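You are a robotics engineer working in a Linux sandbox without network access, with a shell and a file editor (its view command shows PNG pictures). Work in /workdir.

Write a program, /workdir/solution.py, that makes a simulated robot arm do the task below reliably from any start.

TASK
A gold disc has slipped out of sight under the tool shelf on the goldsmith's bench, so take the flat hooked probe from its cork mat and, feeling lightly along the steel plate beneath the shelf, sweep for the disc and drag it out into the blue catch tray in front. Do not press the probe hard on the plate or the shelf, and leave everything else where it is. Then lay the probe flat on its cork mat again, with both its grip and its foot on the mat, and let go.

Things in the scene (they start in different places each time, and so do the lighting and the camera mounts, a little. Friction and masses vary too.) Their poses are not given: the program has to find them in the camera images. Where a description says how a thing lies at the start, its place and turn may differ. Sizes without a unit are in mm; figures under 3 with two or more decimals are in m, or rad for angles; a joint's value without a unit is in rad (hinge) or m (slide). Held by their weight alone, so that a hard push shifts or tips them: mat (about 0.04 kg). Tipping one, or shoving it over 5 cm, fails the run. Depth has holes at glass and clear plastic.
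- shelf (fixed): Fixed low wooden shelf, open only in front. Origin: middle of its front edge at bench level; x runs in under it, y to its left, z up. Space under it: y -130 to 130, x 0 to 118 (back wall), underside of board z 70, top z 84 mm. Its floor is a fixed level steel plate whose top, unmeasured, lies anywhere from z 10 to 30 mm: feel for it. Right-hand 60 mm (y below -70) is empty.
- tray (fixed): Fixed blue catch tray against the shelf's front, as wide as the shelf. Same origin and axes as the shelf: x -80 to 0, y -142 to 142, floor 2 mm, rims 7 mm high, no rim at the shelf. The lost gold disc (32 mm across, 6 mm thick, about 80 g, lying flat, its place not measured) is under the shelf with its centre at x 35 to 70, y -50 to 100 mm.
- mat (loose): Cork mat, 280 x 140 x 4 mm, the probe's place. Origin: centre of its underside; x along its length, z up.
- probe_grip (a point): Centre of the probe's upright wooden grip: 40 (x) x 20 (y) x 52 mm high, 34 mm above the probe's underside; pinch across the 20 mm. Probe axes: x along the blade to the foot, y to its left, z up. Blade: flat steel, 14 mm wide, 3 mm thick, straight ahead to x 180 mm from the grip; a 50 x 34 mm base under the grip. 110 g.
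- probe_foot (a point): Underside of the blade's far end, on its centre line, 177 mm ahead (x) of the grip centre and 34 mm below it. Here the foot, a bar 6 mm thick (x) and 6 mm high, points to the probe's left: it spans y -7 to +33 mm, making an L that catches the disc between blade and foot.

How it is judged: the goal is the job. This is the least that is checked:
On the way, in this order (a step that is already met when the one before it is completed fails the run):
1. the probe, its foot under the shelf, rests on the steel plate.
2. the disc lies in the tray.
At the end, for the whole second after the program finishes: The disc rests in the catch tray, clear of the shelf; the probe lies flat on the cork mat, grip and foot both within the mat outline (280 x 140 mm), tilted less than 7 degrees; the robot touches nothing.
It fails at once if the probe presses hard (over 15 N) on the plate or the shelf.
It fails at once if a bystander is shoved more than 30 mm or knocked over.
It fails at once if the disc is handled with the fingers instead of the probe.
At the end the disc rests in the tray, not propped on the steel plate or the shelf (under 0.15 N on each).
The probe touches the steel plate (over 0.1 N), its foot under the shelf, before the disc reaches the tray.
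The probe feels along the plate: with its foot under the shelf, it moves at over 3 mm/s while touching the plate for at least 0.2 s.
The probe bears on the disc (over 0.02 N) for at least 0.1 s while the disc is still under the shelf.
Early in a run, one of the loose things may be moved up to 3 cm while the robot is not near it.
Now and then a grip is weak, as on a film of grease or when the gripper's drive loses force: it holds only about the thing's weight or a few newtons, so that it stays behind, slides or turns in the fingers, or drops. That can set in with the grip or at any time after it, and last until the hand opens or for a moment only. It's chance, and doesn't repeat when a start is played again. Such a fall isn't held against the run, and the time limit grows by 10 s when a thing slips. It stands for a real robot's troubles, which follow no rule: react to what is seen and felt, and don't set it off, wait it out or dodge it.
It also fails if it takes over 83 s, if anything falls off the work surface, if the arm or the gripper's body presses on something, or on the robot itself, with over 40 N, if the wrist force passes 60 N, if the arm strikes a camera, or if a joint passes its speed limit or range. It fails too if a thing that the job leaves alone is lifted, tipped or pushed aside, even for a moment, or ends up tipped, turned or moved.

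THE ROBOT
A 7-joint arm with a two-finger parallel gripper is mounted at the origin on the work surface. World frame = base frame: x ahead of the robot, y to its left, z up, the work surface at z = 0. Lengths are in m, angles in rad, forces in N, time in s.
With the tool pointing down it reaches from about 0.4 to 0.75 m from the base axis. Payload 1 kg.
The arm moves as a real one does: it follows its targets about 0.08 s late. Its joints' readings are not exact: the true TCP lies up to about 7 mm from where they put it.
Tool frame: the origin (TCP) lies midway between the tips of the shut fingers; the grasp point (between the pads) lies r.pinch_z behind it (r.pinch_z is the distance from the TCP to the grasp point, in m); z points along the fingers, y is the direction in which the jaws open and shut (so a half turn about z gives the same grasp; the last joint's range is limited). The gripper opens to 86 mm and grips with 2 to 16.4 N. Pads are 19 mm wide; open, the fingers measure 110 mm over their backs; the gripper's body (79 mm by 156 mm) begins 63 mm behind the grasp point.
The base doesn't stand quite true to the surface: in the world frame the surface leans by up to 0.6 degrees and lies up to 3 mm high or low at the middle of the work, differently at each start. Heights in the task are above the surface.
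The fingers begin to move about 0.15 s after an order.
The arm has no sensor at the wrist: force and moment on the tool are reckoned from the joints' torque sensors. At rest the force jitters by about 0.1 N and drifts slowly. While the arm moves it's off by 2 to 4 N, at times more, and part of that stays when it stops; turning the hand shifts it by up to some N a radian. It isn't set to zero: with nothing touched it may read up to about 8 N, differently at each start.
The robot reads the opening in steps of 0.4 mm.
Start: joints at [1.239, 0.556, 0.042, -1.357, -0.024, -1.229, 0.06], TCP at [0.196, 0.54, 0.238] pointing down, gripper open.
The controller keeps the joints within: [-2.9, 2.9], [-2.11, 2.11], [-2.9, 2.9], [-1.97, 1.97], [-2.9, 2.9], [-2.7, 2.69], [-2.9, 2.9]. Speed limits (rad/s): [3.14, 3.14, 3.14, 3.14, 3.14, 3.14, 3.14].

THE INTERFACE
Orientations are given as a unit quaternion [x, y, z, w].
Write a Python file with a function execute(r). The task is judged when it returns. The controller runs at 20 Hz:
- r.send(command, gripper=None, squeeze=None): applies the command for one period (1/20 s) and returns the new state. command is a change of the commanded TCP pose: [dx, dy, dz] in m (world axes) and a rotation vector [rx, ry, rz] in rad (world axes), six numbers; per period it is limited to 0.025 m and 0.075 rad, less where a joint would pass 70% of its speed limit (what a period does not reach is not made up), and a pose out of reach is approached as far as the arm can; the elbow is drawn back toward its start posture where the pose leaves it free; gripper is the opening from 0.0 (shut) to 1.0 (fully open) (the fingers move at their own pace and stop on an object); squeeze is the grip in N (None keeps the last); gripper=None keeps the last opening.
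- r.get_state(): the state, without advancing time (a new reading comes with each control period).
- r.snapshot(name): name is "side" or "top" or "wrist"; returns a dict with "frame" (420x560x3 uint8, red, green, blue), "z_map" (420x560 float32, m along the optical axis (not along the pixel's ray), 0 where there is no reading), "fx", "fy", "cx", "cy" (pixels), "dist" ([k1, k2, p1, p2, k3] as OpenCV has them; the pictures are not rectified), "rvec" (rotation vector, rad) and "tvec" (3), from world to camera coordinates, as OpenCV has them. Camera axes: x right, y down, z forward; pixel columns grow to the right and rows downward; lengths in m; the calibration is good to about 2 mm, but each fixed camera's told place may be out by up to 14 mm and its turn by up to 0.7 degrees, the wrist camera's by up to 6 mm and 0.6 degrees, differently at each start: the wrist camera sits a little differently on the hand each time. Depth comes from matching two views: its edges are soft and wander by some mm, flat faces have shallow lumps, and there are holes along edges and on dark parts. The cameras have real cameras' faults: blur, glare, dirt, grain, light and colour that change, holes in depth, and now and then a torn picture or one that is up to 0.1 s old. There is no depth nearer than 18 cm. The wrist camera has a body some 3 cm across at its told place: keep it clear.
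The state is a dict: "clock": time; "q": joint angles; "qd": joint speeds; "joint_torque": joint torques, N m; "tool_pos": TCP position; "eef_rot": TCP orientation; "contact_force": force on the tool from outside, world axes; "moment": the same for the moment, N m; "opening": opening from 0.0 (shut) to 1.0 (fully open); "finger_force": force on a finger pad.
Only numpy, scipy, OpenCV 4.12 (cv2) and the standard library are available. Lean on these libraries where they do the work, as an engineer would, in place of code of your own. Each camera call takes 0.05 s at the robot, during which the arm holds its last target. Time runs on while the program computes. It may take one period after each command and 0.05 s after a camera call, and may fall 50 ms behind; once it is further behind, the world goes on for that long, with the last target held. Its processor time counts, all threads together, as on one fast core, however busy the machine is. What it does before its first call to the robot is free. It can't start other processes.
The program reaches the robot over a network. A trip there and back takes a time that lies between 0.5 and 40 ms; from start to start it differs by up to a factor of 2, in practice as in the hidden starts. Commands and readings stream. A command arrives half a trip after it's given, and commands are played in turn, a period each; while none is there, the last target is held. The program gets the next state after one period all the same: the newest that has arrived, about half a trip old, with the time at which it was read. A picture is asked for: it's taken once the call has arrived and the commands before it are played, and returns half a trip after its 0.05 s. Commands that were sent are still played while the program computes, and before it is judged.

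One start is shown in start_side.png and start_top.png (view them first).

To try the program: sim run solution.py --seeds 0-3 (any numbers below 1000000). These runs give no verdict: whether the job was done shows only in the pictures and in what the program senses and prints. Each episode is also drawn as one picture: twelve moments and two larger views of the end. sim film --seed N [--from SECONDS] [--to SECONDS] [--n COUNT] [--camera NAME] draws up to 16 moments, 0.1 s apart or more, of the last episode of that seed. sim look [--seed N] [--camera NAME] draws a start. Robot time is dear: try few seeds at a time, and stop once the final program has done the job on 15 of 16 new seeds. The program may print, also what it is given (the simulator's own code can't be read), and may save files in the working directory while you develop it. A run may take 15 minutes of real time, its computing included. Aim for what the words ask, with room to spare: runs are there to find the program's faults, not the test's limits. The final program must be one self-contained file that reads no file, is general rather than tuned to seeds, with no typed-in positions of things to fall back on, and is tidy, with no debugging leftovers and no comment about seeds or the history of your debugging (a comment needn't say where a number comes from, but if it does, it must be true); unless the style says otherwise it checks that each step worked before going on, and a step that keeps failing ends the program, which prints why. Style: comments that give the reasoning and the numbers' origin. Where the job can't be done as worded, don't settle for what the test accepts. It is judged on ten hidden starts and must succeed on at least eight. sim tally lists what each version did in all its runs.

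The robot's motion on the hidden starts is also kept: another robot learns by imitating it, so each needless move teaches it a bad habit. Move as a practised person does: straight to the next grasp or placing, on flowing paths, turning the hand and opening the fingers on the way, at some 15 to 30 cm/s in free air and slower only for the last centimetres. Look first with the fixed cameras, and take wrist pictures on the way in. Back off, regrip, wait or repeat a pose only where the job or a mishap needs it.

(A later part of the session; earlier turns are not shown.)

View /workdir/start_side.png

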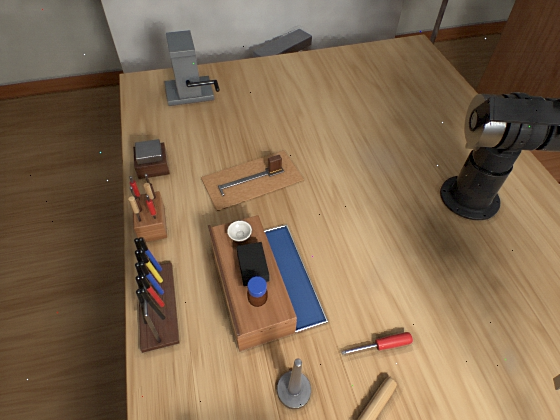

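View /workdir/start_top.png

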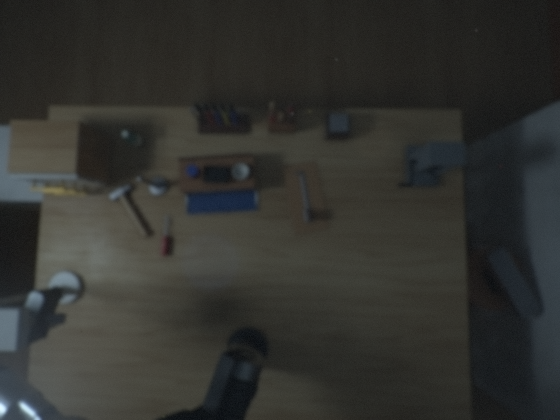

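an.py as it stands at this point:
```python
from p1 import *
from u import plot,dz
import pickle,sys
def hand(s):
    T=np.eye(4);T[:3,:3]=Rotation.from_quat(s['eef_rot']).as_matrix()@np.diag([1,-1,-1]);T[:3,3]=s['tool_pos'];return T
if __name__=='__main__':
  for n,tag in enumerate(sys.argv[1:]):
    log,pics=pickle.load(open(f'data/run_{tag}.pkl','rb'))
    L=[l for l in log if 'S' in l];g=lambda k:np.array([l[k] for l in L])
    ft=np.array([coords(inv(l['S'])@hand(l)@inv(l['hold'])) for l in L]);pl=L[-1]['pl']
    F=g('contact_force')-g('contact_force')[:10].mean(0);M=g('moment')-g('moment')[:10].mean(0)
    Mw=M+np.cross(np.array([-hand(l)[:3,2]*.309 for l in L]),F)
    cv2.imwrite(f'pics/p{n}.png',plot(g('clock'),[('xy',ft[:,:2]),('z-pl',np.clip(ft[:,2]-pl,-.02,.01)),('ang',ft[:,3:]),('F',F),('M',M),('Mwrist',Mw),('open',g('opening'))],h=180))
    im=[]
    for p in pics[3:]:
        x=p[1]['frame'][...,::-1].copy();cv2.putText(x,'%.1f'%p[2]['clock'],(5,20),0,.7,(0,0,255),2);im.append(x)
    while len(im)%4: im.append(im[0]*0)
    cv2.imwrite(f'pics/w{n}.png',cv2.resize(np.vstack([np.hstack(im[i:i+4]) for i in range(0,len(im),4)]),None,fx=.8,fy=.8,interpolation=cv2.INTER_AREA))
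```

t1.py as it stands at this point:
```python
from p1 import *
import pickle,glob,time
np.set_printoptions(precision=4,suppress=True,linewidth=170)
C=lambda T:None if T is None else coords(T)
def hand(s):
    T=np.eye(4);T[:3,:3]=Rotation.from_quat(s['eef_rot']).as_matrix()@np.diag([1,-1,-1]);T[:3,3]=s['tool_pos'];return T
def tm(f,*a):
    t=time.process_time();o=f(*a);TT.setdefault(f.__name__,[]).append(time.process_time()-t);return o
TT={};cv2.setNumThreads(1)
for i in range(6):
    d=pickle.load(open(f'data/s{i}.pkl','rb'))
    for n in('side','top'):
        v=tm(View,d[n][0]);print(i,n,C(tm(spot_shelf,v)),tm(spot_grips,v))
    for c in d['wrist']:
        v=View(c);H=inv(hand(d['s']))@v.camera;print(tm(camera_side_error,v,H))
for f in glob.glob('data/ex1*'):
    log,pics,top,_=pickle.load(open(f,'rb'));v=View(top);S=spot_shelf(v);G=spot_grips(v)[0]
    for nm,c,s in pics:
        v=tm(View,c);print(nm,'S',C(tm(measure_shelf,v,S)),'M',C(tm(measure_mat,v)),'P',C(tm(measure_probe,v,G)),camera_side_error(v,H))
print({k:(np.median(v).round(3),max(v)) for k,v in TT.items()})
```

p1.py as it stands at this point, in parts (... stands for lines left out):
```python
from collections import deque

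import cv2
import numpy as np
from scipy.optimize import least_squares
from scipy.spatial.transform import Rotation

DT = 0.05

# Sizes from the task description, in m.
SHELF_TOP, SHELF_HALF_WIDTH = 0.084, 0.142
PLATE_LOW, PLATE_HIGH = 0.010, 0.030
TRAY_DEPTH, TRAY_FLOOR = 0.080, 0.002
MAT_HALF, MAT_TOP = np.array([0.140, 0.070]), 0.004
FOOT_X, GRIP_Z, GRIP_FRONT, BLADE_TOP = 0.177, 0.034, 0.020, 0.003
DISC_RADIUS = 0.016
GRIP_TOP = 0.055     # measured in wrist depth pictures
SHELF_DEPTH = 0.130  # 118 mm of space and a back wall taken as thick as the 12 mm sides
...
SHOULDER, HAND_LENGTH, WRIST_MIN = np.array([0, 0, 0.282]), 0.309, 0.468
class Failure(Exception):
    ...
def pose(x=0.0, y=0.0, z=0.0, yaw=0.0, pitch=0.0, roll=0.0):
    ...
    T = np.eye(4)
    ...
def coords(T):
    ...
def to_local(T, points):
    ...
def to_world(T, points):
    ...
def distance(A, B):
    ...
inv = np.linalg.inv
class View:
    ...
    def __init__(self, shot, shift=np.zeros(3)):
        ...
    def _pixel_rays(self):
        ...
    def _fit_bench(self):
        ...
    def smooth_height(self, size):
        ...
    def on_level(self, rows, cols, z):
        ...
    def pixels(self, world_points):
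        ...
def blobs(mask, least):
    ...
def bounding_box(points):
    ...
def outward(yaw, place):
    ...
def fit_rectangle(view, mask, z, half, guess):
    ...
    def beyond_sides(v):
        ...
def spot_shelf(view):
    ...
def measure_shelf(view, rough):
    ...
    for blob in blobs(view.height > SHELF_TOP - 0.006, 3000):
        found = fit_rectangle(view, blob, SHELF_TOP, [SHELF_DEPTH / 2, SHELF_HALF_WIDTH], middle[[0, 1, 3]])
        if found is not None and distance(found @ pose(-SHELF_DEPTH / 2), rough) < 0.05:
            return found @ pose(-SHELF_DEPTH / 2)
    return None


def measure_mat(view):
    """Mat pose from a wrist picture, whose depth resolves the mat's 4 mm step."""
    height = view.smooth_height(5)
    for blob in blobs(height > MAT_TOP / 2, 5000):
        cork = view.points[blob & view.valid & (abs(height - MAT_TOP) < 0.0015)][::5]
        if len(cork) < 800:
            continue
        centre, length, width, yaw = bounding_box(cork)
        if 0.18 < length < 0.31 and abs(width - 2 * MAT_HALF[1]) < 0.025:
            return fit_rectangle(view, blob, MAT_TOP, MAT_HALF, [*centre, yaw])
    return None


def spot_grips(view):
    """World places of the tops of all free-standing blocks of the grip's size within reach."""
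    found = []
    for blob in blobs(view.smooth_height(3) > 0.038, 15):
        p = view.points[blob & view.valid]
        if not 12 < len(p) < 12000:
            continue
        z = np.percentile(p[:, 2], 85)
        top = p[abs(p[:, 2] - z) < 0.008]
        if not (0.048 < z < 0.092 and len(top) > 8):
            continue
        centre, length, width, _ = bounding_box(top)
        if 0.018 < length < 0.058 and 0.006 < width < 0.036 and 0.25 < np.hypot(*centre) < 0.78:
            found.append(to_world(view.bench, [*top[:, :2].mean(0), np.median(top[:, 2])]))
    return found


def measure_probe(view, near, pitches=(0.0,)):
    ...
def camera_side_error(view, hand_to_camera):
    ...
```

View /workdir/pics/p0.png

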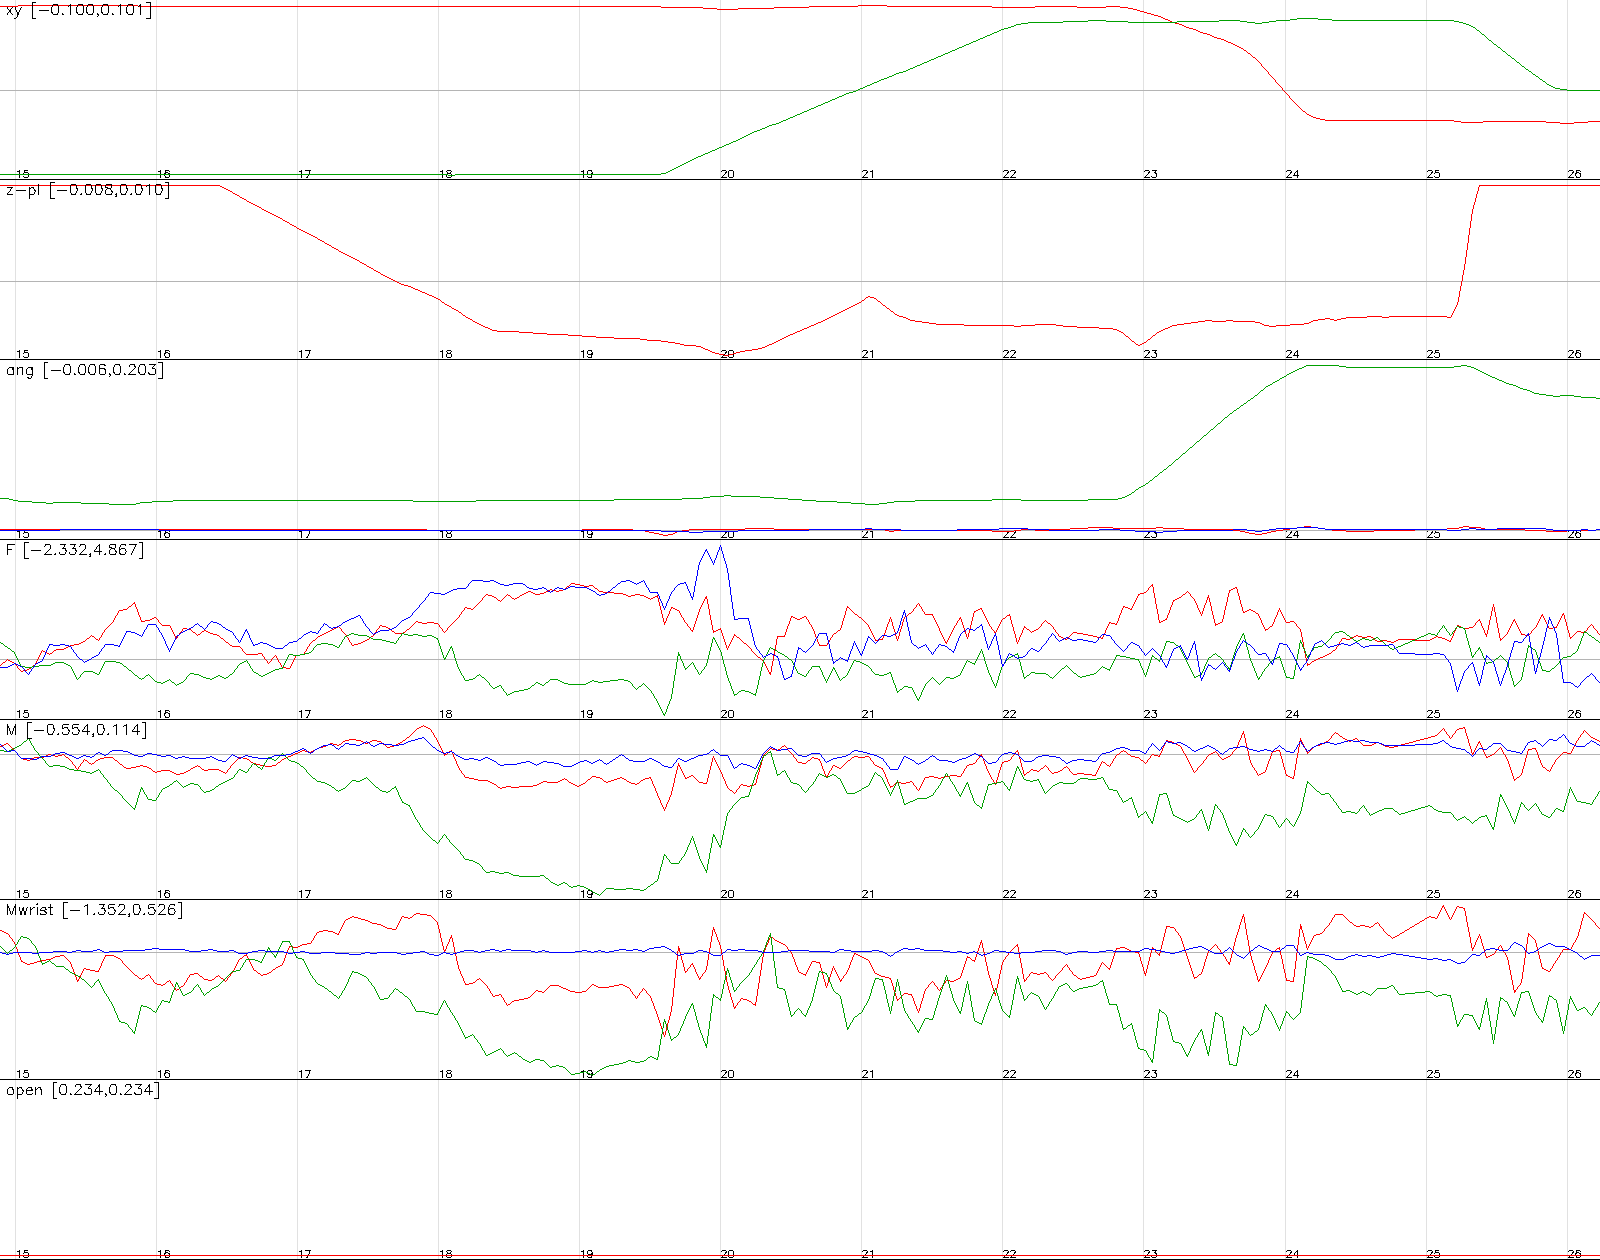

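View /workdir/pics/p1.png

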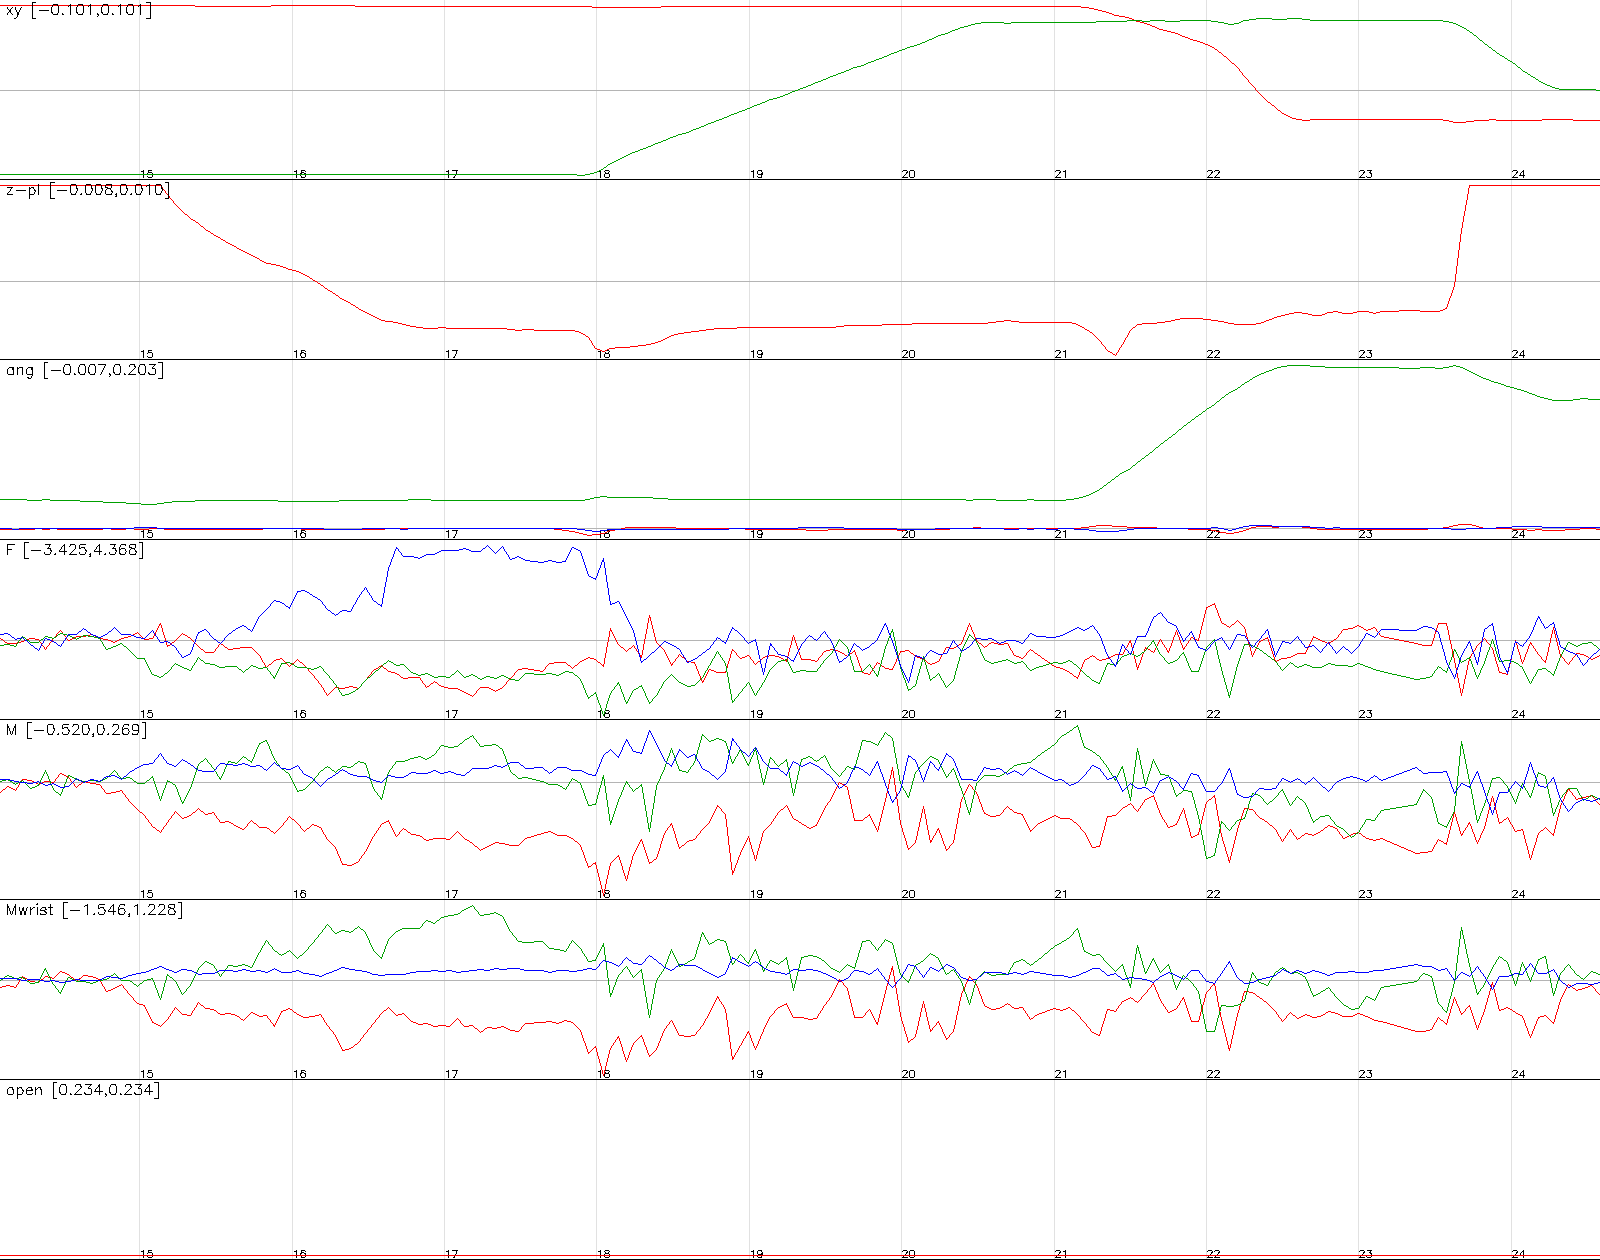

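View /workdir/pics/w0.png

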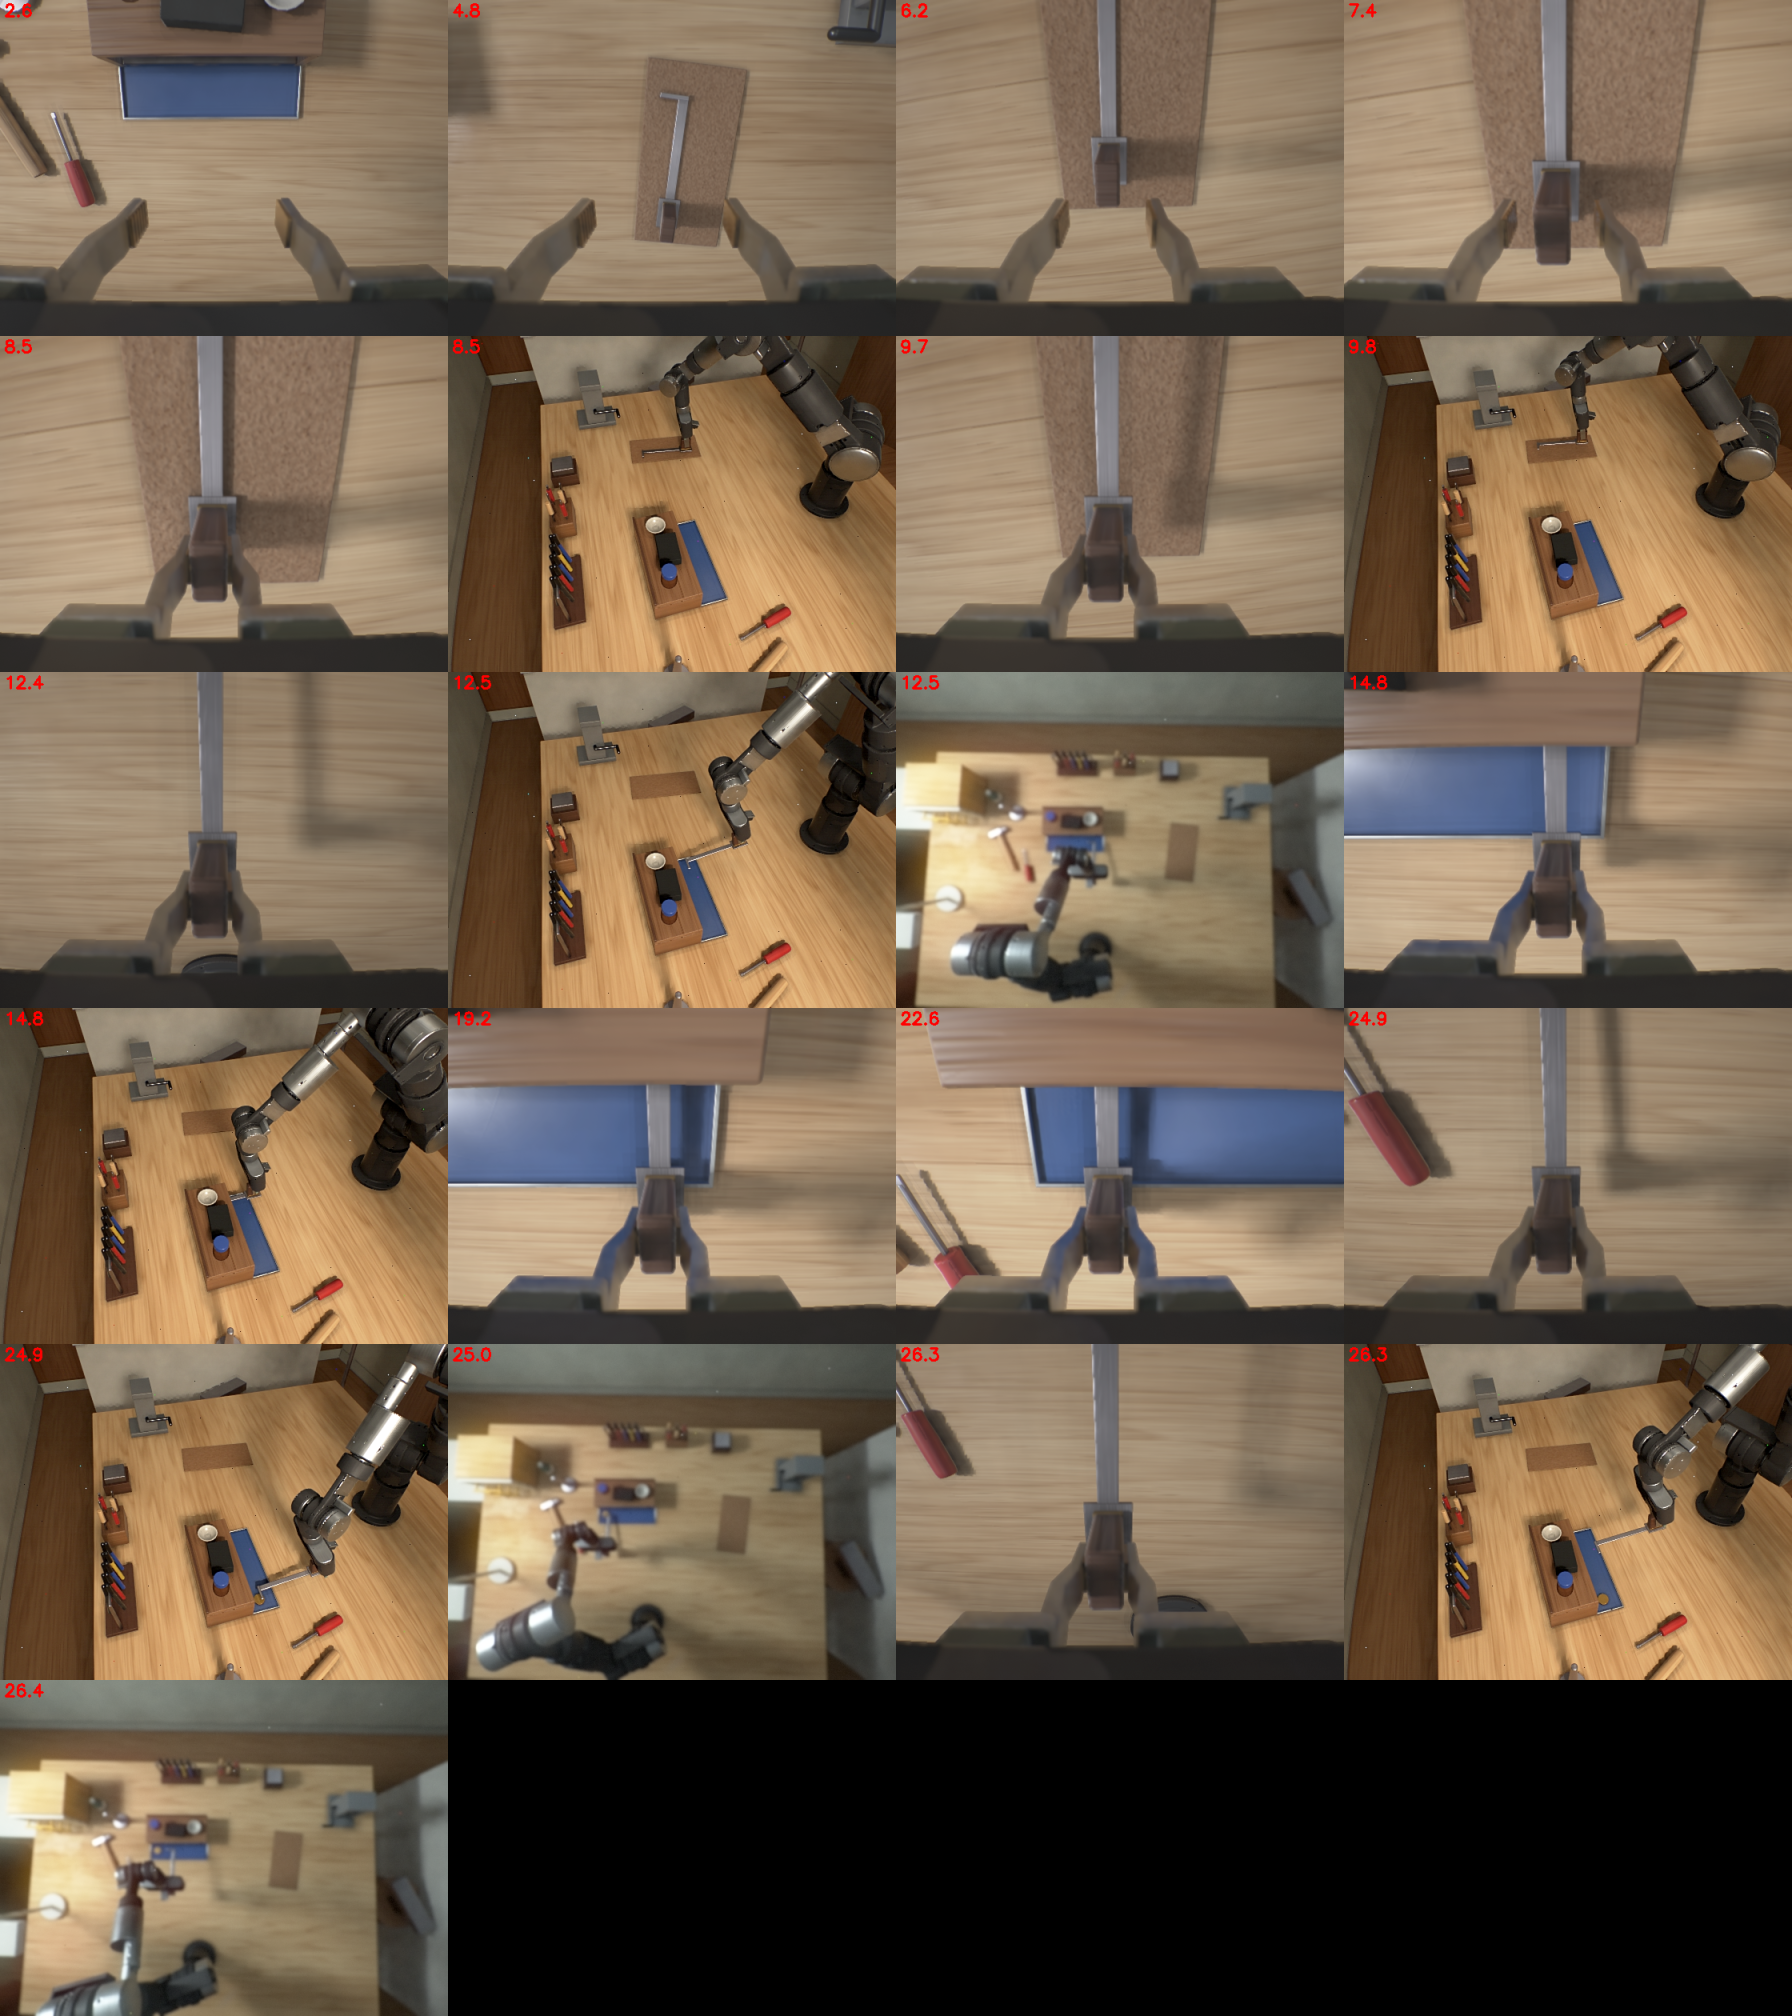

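```bash
cd /workdir; cat > t3.py <<'E'
from an import *
rows=[]
for tag in('-0.12235','-0.11154'):
    log,pics=pickle.load(open(f'data/run_{tag}.pkl','rb'));hold=log[-1]['hold'];S=log[-1]['S']
    for i in (12,19,22,13):
        n,c,s=pics[i];v=View(c);P=hand(s)@inv(hold);u=v.pixels(to_world(P,[-.08,0,0]))[0].astype(int)
        sl=np.s_[u[1]-35:u[1]+45,u[0]-60:u[0]+60]
        p=to_local(inv(v.bench)@P,v.points[v.valid]);p=p[(abs(p[:,1])<.025)&(abs(p[:,0]+.09)<.12)&(abs(p[:,2])<.08)]
        im=np.full((240,400,3),255,'u1');cv2.line(im,(0,120),(400,120),(200,200,200))
        for q in p: cv2.circle(im,(int(340+q[0]*1600),int(120-q[2]*1600)),1,(0,0,0),-1)
        w=pics[i-1 if n=='side' else 7][1];z=w['z_map'].copy();z[z==0]=np.nan
        rows.append(np.hstack([cv2.resize(np.hstack([c['frame'][sl][...,::-1],dz(v.height[sl],0,.15)]),None,fx=3,fy=3),im,cv2.resize(np.hstack([w['frame'][...,::-1],dz(z,.15,.35)]),(640,240))]))
cv2.imwrite('pics/a.png',np.vstack(rows))
E
python3 t3.py && sim film --seed 4 --from 21.8 --to 23.0 --n 8 --camera top
```

View /workdir/pics/a.png

```text
picture: /workdir/pics/part_0_4.png
```

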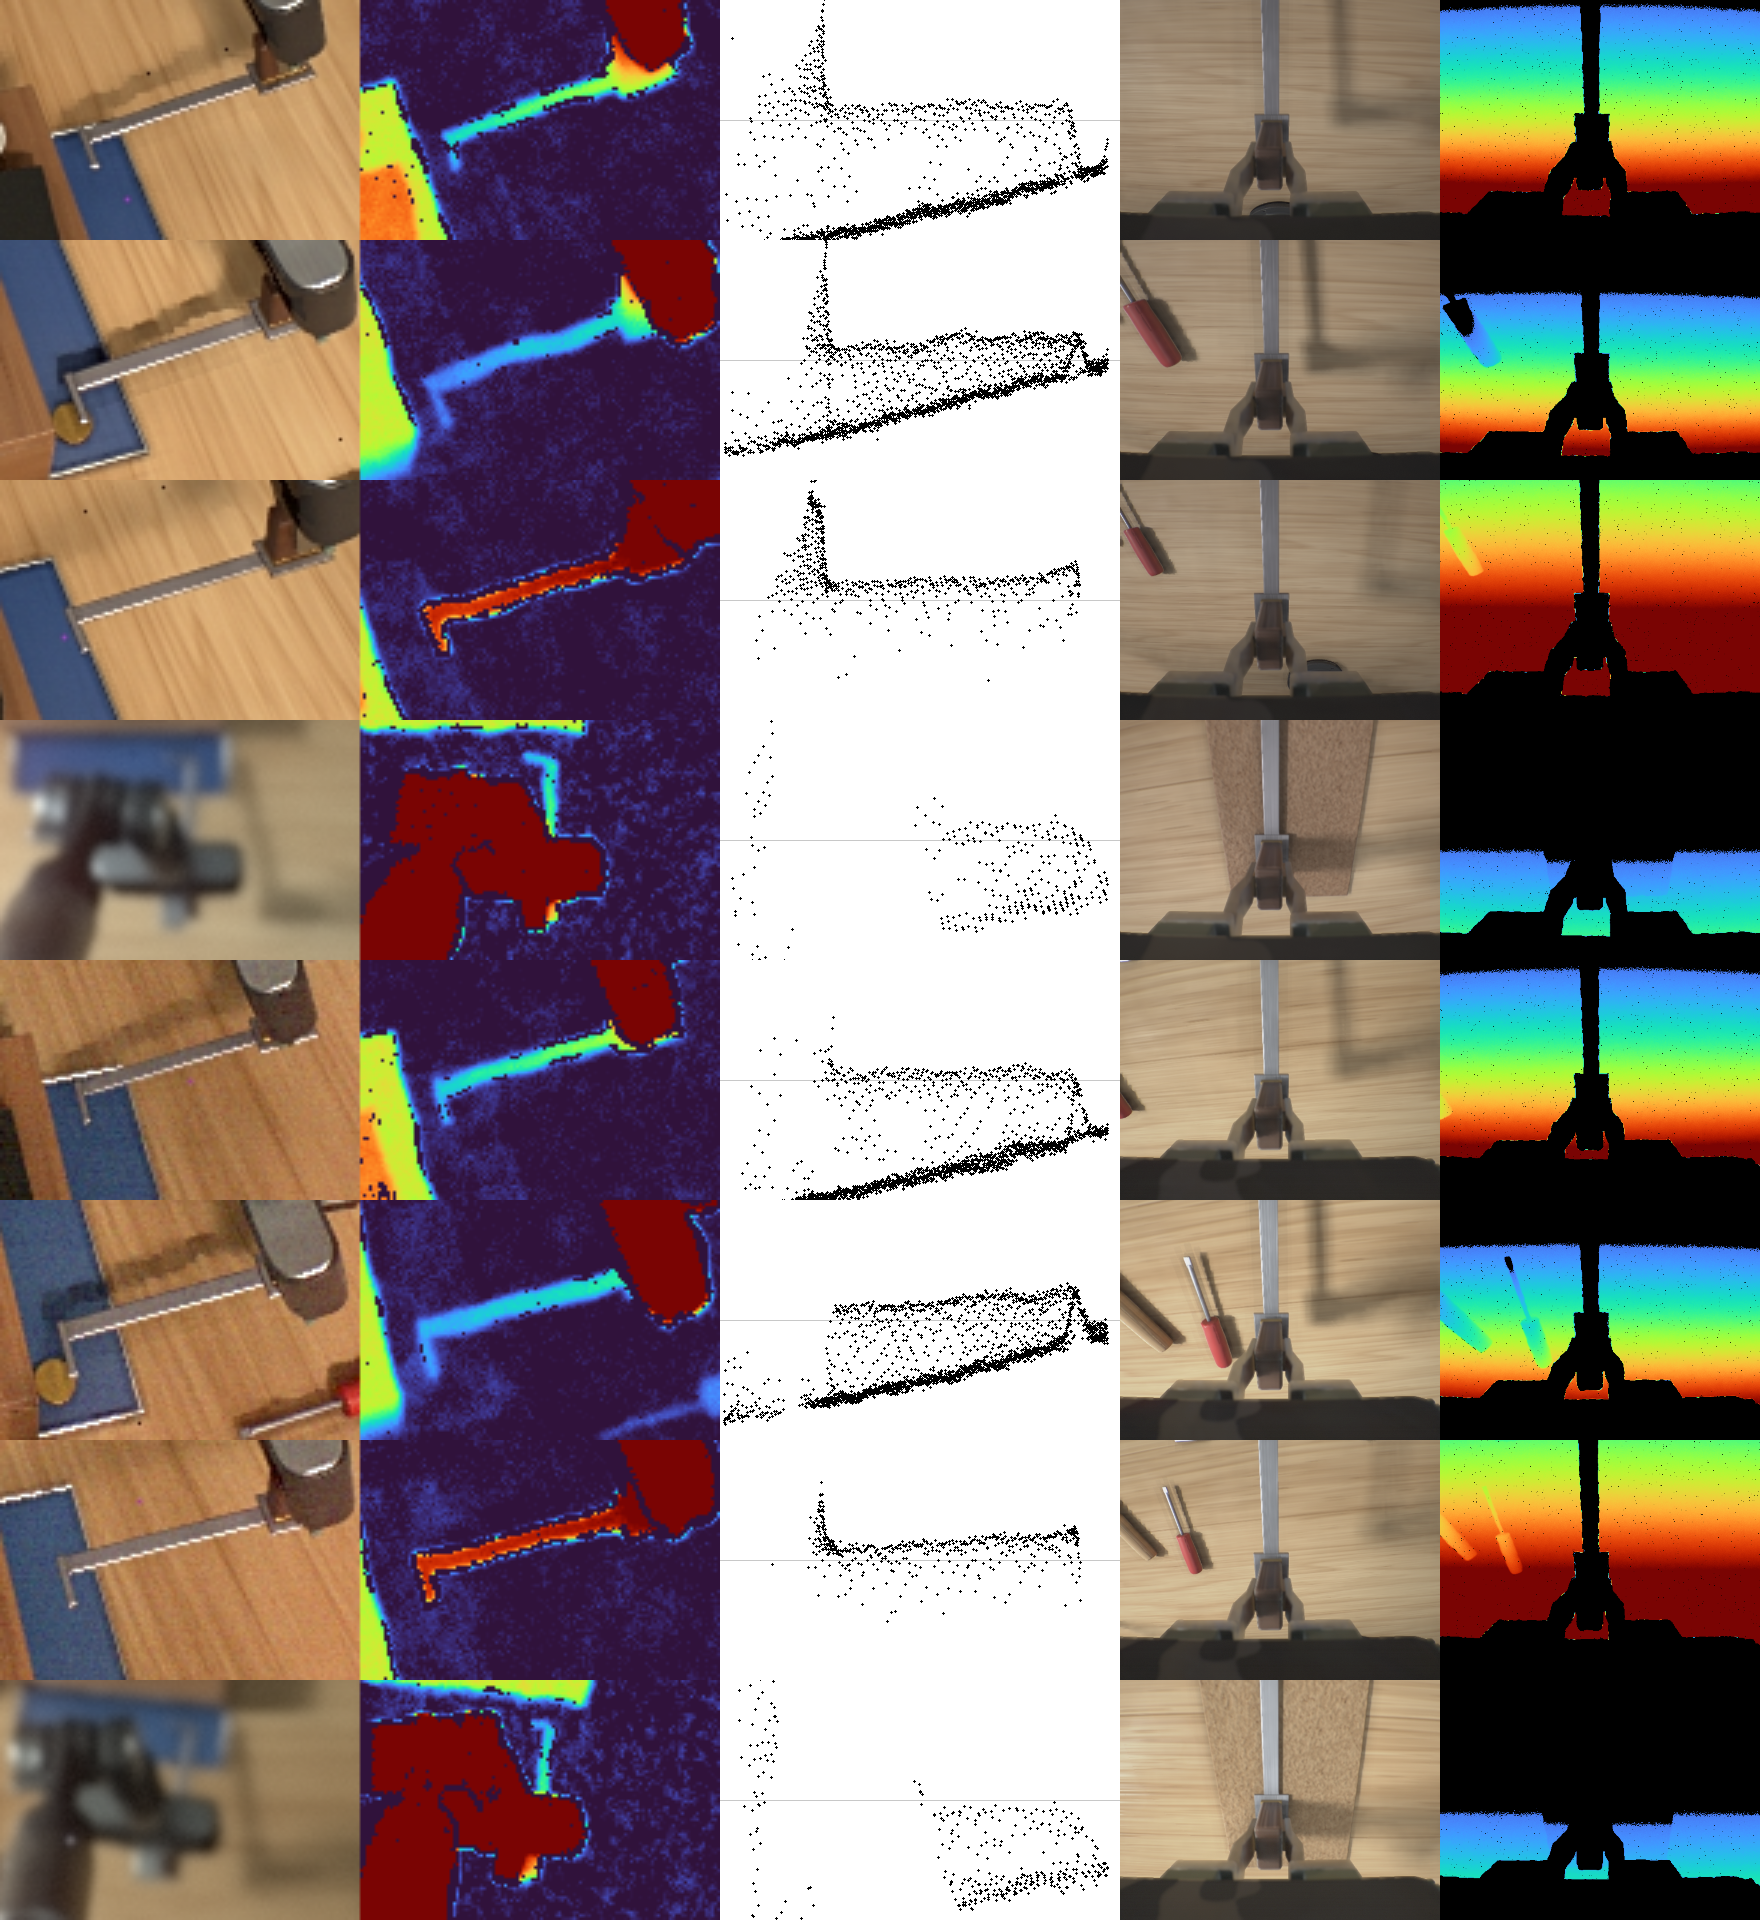

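```bash
cd /workdir; python3 - <<'E'
s=open('p1.py').read()
s=s.replace("from scipy.spatial.transform import Rotation\n","from scipy.spatial.transform import Rotation\nfrom scipy.stats import siegelslopes\n")
a=s.index("def measure_mat");b=s.index("def spot_grips")
s=s[:a]+'''def plate_window(view, shelf):
    """Heights between which to feel for the plate: narrowed if its front lip is in sight."""
    p = to_local(inv(view.bench) @ shelf, view.points[abs(view.height - 0.020) < 0.013])
    lip = p[(abs(p[:, 1]) < 0.11) & (p[:, 0] > 0.002) & (p[:, 0] < 0.018), 2]
    if len(lip) < 200:
        return PLATE_LOW - 0.003, PLATE_HIGH + 0.003
    return np.median(lip) - 0.003, np.median(lip) + 0.003


def measure_mat(view):
    """Pose of the middle of the mat's top from a wrist picture, whose depth resolves its 4 mm."""
    height = view.smooth_height(5)
    raised = cv2.morphologyEx((height > MAT_TOP / 2).astype(np.uint8), cv2.MORPH_OPEN, np.ones((7, 7)))
    for blob in blobs(raised, 5000):
        cork = view.points[blob & (abs(view.height - MAT_TOP) < 0.001)][::5]
        if len(cork) < 500:
            continue
        centre, length, width, yaw = bounding_box(cork)
        if 0.17 < length < 0.31 and abs(width - 2 * MAT_HALF[1]) < 0.025:
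            # What is missing of its length has run off the far edge of the picture.
            centre = centre + (MAT_HALF[0] - length / 2) * np.array([np.cos(yaw), np.sin(yaw)])
            found = fit_rectangle(view, blob, MAT_TOP, MAT_HALF, [*centre, yaw])
            if found is not None:
                return found @ pose(z=MAT_TOP)
    return None


'''+s[b:]
s+='''

def blade_pitch(view, hand):
    """Pitch of the carried blade against the bench, from the side camera, or None.

    The blade shows as a ridge in depth ahead of the fingers and below them. The strip
    searched is wide enough for the camera's 14 mm error and the hand's motion.
    """
    x, y, z, yaw = coords(inv(view.bench) @ hand)[:4]
    p = to_local(pose(x, y, z, yaw), view.points[(view.height > 0.008) & (view.height < z)])
    p = p[abs(p[:, 1]) < 0.035]
    ridge = []
    for start in np.arange(0.045, 0.160, 0.008):
        part = p[(p[:, 0] >= start) & (p[:, 0] < start + 0.008)]
        if len(part) >= 4:
            ridge.append(part[np.argsort(part[:, 2])[-3:]].mean(0))
    if len(ridge) < 6:
        return None
    x, _, z = np.transpose(ridge)
    straight = abs(z - np.polyval(tuple(siegelslopes(z, x)), x)) < 0.004
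    if straight.sum() < max(6, 0.7 * len(x)):
        return None
    return -np.arctan(np.polyfit(x[straight], z[straight], 1)[0])


def disc_gap(before, after, shelf):
    """Gap between the plate and the disc in the tray, or None if no disc is seen there.

    The disc is a gold patch where the same fixed camera saw blue before. Its place is
    taken from the tray's front rim, so the camera's own error drops out.
    """
    def blueness(view):
        rgb = cv2.blur(view.rgb, (3, 3)).astype(np.float32)
        return (rgb[..., 2] - rgb[..., 0]) / (rgb[..., 2] + rgb[..., 0] + 10)

    frame = inv(before.bench) @ shelf

    def front_edge(mask, z):
        return np.percentile(to_local(frame, before.on_level(*np.nonzero(mask), z))[:, 0], 2)

    was, now = blueness(before), blueness(after)
    tray = next(blobs((was > 0.05) & (abs(before.smooth_height(5)) < 0.012), 300), None)
    if tray is None:
        return None
    inner = cv2.erode(tray.astype(np.uint8), None) > 0
    pixels_per_disc = tray.sum() * np.pi * DISC_RADIUS ** 2 / (2 * SHELF_HALF_WIDTH * TRAY_DEPTH)
    gold = inner & (now < -0.08) & (now < np.median(now[inner]) - 0.25)
    disc = next(blobs(gold, 0.25 * pixels_per_disc), None)
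    if disc is None:
        return None
    from_rim = front_edge(disc, 0.006) - front_edge(tray, 0.006)
    return TRAY_DEPTH - 0.003 - from_rim - 2 * DISC_RADIUS
'''
open('p1.py','w').write(s)
E
cat > t4.py <<'E'
from an import *
np.set_printoptions(precision=4,suppress=True,linewidth=170)
for tag in('-0.12235','-0.11154'):
    log,pics=pickle.load(open(f'data/run_{tag}.pkl','rb'));hold=log[-1]['hold'];S=log[-1]['S']
    b={'side':View(pics[0][1]),'top':View(pics[1][1])}
    v=View(pics[3][1]);p=to_local(inv(v.bench)@measure_shelf(v,S),v.points[v.valid]);q=p[abs(p[:,1])<.1]
    print('board face',np.median(q[(abs(q[:,2]-.076)<.003)&(abs(q[:,0])<.02),0]),'plate face',np.median(q[(abs(q[:,2]-.010)<.004)&(abs(q[:,0])<.02),0]),'rim',np.median(q[(q[:,2]>.004)&(abs(q[:,0]+.078)<.01),0]))
    q=p[(abs(p[:,0]+.04)<.025)&(p[:,2]>.004)];print('rims y',np.median(q[abs(q[:,1]-.14)<.01,1]),np.median(q[abs(q[:,1]+.14)<.01,1]))
    for n,c,s in pics[3:]:
        v=View(c)
        if n=='wrist':
            m=measure_mat(v);print(' mat',s['clock'],None if m is None else coords(m)) if s['clock']<7 else 0;continue
        print(n,s['clock'],disc_gap(b[n],v,S),(blade_pitch(v,hand(s)@pose(z=.0115)),coords(inv(S)@hand(s)@inv(hold))[4]) if n=='side' else '')
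E
python3 t4.py;OMP_NUM_THREADS=1 python3 t1.py | tail -25| sed 's/S.*M/M/' | cut -c1-130
```

```text
board face 0.003427045326825029 plate face 0.003118406008821307 rim -0.07542863055049547
rims y 0.1397262030176661 -0.1398693950537864
 mat 2.625 None
 mat 4.8417 [ 0.4668 -0.4025 -0.0001 -0.1038  0.004   0.0176]
 mat 6.2 [ 0.4687 -0.4043 -0.0002 -0.1072  0.0027  0.0177]
side 8.5333 None (np.float64(0.03286170579388561), np.float64(-0.0035160028384275677))
side 9.8 None (np.float64(-0.08834870468203337), np.float64(-0.0034982538452867917))
side 12.475 None (np.float64(0.19869543428398734), np.float64(0.19965365858549977))
top 12.525 None 
side 14.8417 0.04105269404363257 (None, np.float64(0.039117168580456774))
side 24.925 0.01458571010290275 (np.float64(0.1534672340660816), np.float64(0.20021220113544524))
top 24.975 0.00618897492344931 
side 26.3417 0.015814814104345244 (np.float64(0.14789643040840747), np.float64(0.16159074040608545))
top 26.4 0.014135938713503278 
board face 0.0032302598247036596 plate face 0.002667165638847787 rim -0.07607013689144199
rims y 0.14141510105768018 -0.1402171638103719
 mat 2.575 None
 mat 4.5417 [ 0.5263 -0.2342 -0.0012  0.0601  0.0201  0.0089]
 mat 5.9 [ 0.5269 -0.235  -0.0011  0.0587  0.0198  0.0086]
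side 8.175 None (np.float64(0.0011499601892256258), np.float64(-0.0008601984980520783))
side 9.3917 None (np.float64(0.02732385547079118), np.float64(-0.001162692517694408))
side 11.6583 None (np.float64(0.1932999308340293), np.float64(0.2013345145349379))
top 11.7167 None 
side 14.0333 0.04244819028608593 (None, np.float64(0.036084822577465925))
side 23.2667 0.008157971367555486 (np.float64(0.12453157674908245), np.float64(0.19988969693025105))
top 23.325 -0.0008448020438230203 
side 24.6917 0.00871547453489005 (np.float64(0.10229461550584167), np.float64(0.16029490270033486))
top 24.75 0.003502930134710147 
totray M None P None -0.0008328238341805613
totray M None P None -0.000793802602362826
totray M None P None -0.0007539359683805848
tray M None P [ 0.3046 -0.318  -0.0028 -2.5408 -0.0194 -0.0117] -0.0006758612871073308
tomat M [ 0.5253 -0.238  -0.0015  0.0605  0.0224  0.0018] P [ 0.6288 -0.2248 -0.0042 -0.0124  0.0225  0.0002] -0.00062404958077553
tomat M [ 0.5249 -0.2371 -0.0018  0.061   0.0219  0.0045] P [ 0.6287 -0.2223 -0.0045 -0.0005  0.0221  0.0032] -0.00055295804232845
tomat M [ 0.5259 -0.2353 -0.0018  0.0595  0.0212  0.0069] P None -0.0006470069600977568
tomat M [ 0.5262 -0.2344 -0.0014  0.0561  0.0206  0.008 ] P [ 0.6308 -0.2189 -0.0036  0.014   0.0209  0.0071] -0.00050993143827398
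mat M [ 0.5264 -0.2343 -0.0011  0.0593  0.0202  0.0086] P [ 0.6309 -0.2183 -0.0032  0.0178  0.0205  0.0077] -0.0004113461541340457
down M [ 0.5265 -0.2346 -0.0011  0.0606  0.0201  0.0085] P [ 0.6306 -0.2187 -0.0032  0.0173  0.0205  0.0076] -0.000620399679909459
pre M [ 0.5266 -0.235  -0.0009  0.0555  0.0201  0.008 ] P [ 0.6312 -0.2193 -0.003   0.0177  0.0204  0.0072] -0.0007612958562423014
shut M [ 0.5266 -0.2351 -0.0009  0.0561  0.0201  0.008 ] P [ 0.6311 -0.219  -0.003   0.0199  0.0204  0.0073] -0.000707564914974969
totray M None P None -0.0009592562958235552
totray M None P None -0.000882304534237377
totray M None P None -0.0007968473230535941
tray M None P None -0.0010810051643681678
tomat M None P None -0.0010588972819599446
tomat M [ 0.463  -0.4036 -0.002  -0.1072  0.0068  0.0127] P [ 0.5555 -0.4001 -0.0032 -0.1489  0.0073  0.0124] -0.00094434249124715
tomat M [ 0.4651 -0.4026 -0.0012 -0.106   0.0053  0.0157] P None -0.0007773802702952942
tomat M [ 0.4662 -0.4023 -0.0004 -0.1064  0.0047  0.017 ] P [ 0.5589 -0.3976 -0.0009 -0.1337  0.0052  0.0168] -0.00073876239459201
mat M [ 0.4667 -0.4023  0.0003 -0.1047  0.004   0.0175] P [ 0.5599 -0.397  -0.0002 -0.1238  0.0043  0.0174] -0.0007291451421881229
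down M [ 0.4674 -0.4029  0.0002 -0.1059  0.004   0.0171] P [ 0.5597 -0.3979 -0.0003 -0.1279  0.0044  0.017 ] -0.000821841394946266
pre M [ 0.4684 -0.4041  0.0002 -0.1063  0.0037  0.0165] P [ 0.5608 -0.3991 -0.0003 -0.1278  0.004   0.0164] -0.0008817017739545935
shut M [ 0.4688 -0.4042  0.0001 -0.1074  0.004   0.0162] P [ 0.5608 -0.3997 -0.0003 -0.1371  0.0044  0.0161] -0.000578777296677321
{'View': (np.float64(0.005), 0.05637651999999993), 'spot_shelf': (np.float64(0.005), 0.006562518999999933), 'spot_grips': (np.floa
```

```bash
cd /workdir; sed -i 's/for i in (12,19,22,13)/for i in (10,)/; s/fx=3,fy=3)/fx=3,fy=3,interpolation=0)/' t3.py; python3 t3.py; cat > t5.py <<'E'
from an import *
for tag in('-0.12235','-0.11154'):
    log,pics=pickle.load(open(f'data/run_{tag}.pkl','rb'))
    for n,c,s in pics[7:]:
        if n=='wrist':
            m=cv2.morphologyEx((c['z_map']==0).astype('u1'),cv2.MORPH_OPEN,np.ones((5,5)))[:,200:330].sum(1)
            print(s['clock'],[round(m[a:a+40].mean(),1) for a in(20,60,100,140)],150+np.argmax(m[150:]>45))
E
python3 t5.py
```

View /workdir/pics/a.png

```text
8.475 [np.float64(130.0), np.float64(130.0), np.float64(130.0), np.float64(130.0)] 150
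9.7417 [np.float64(130.0), np.float64(56.6), np.float64(29.2), np.float64(27.0)] 200
12.4167 [np.float64(33.4), np.float64(29.6), np.float64(28.3), np.float64(26.7)] 199
14.7833 [np.float64(130.0), np.float64(113.6), np.float64(29.6), np.float64(26.6)] 199
19.25 [np.float64(130.0), np.float64(130.0), np.float64(130.0), np.float64(128.4)] 150
22.6083 [np.float64(130.0), np.float64(130.0), np.float64(130.0), np.float64(111.2)] 150
24.8667 [np.float64(130.0), np.float64(110.0), np.float64(30.9), np.float64(27.6)] 198
26.2833 [np.float64(33.0), np.float64(30.9), np.float64(30.4), np.float64(28.9)] 199
8.125 [np.float64(130.0), np.float64(130.0), np.float64(130.0), np.float64(130.0)] 150
9.3333 [np.float64(130.0), np.float64(62.6), np.float64(29.3), np.float64(27.6)] 199
11.6083 [np.float64(32.1), np.float64(29.7), np.float64(29.1), np.float64(27.0)] 200
13.9833 [np.float64(130.0), np.float64(130.0), np.float64(38.3), np.float64(27.7)] 199
17.5917 [np.float64(130.0), np.float64(130.0), np.float64(130.0), np.float64(69.9)] 150
20.95 [np.float64(130.0), np.float64(130.0), np.float64(130.0), np.float64(59.8)] 150
23.2167 [np.float64(130.0), np.float64(73.2), np.float64(30.2), np.float64(27.4)] 197
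24.6417 [np.float64(32.6), np.float64(31.4), np.float64(30.8), np.float64(28.4)] 198
```

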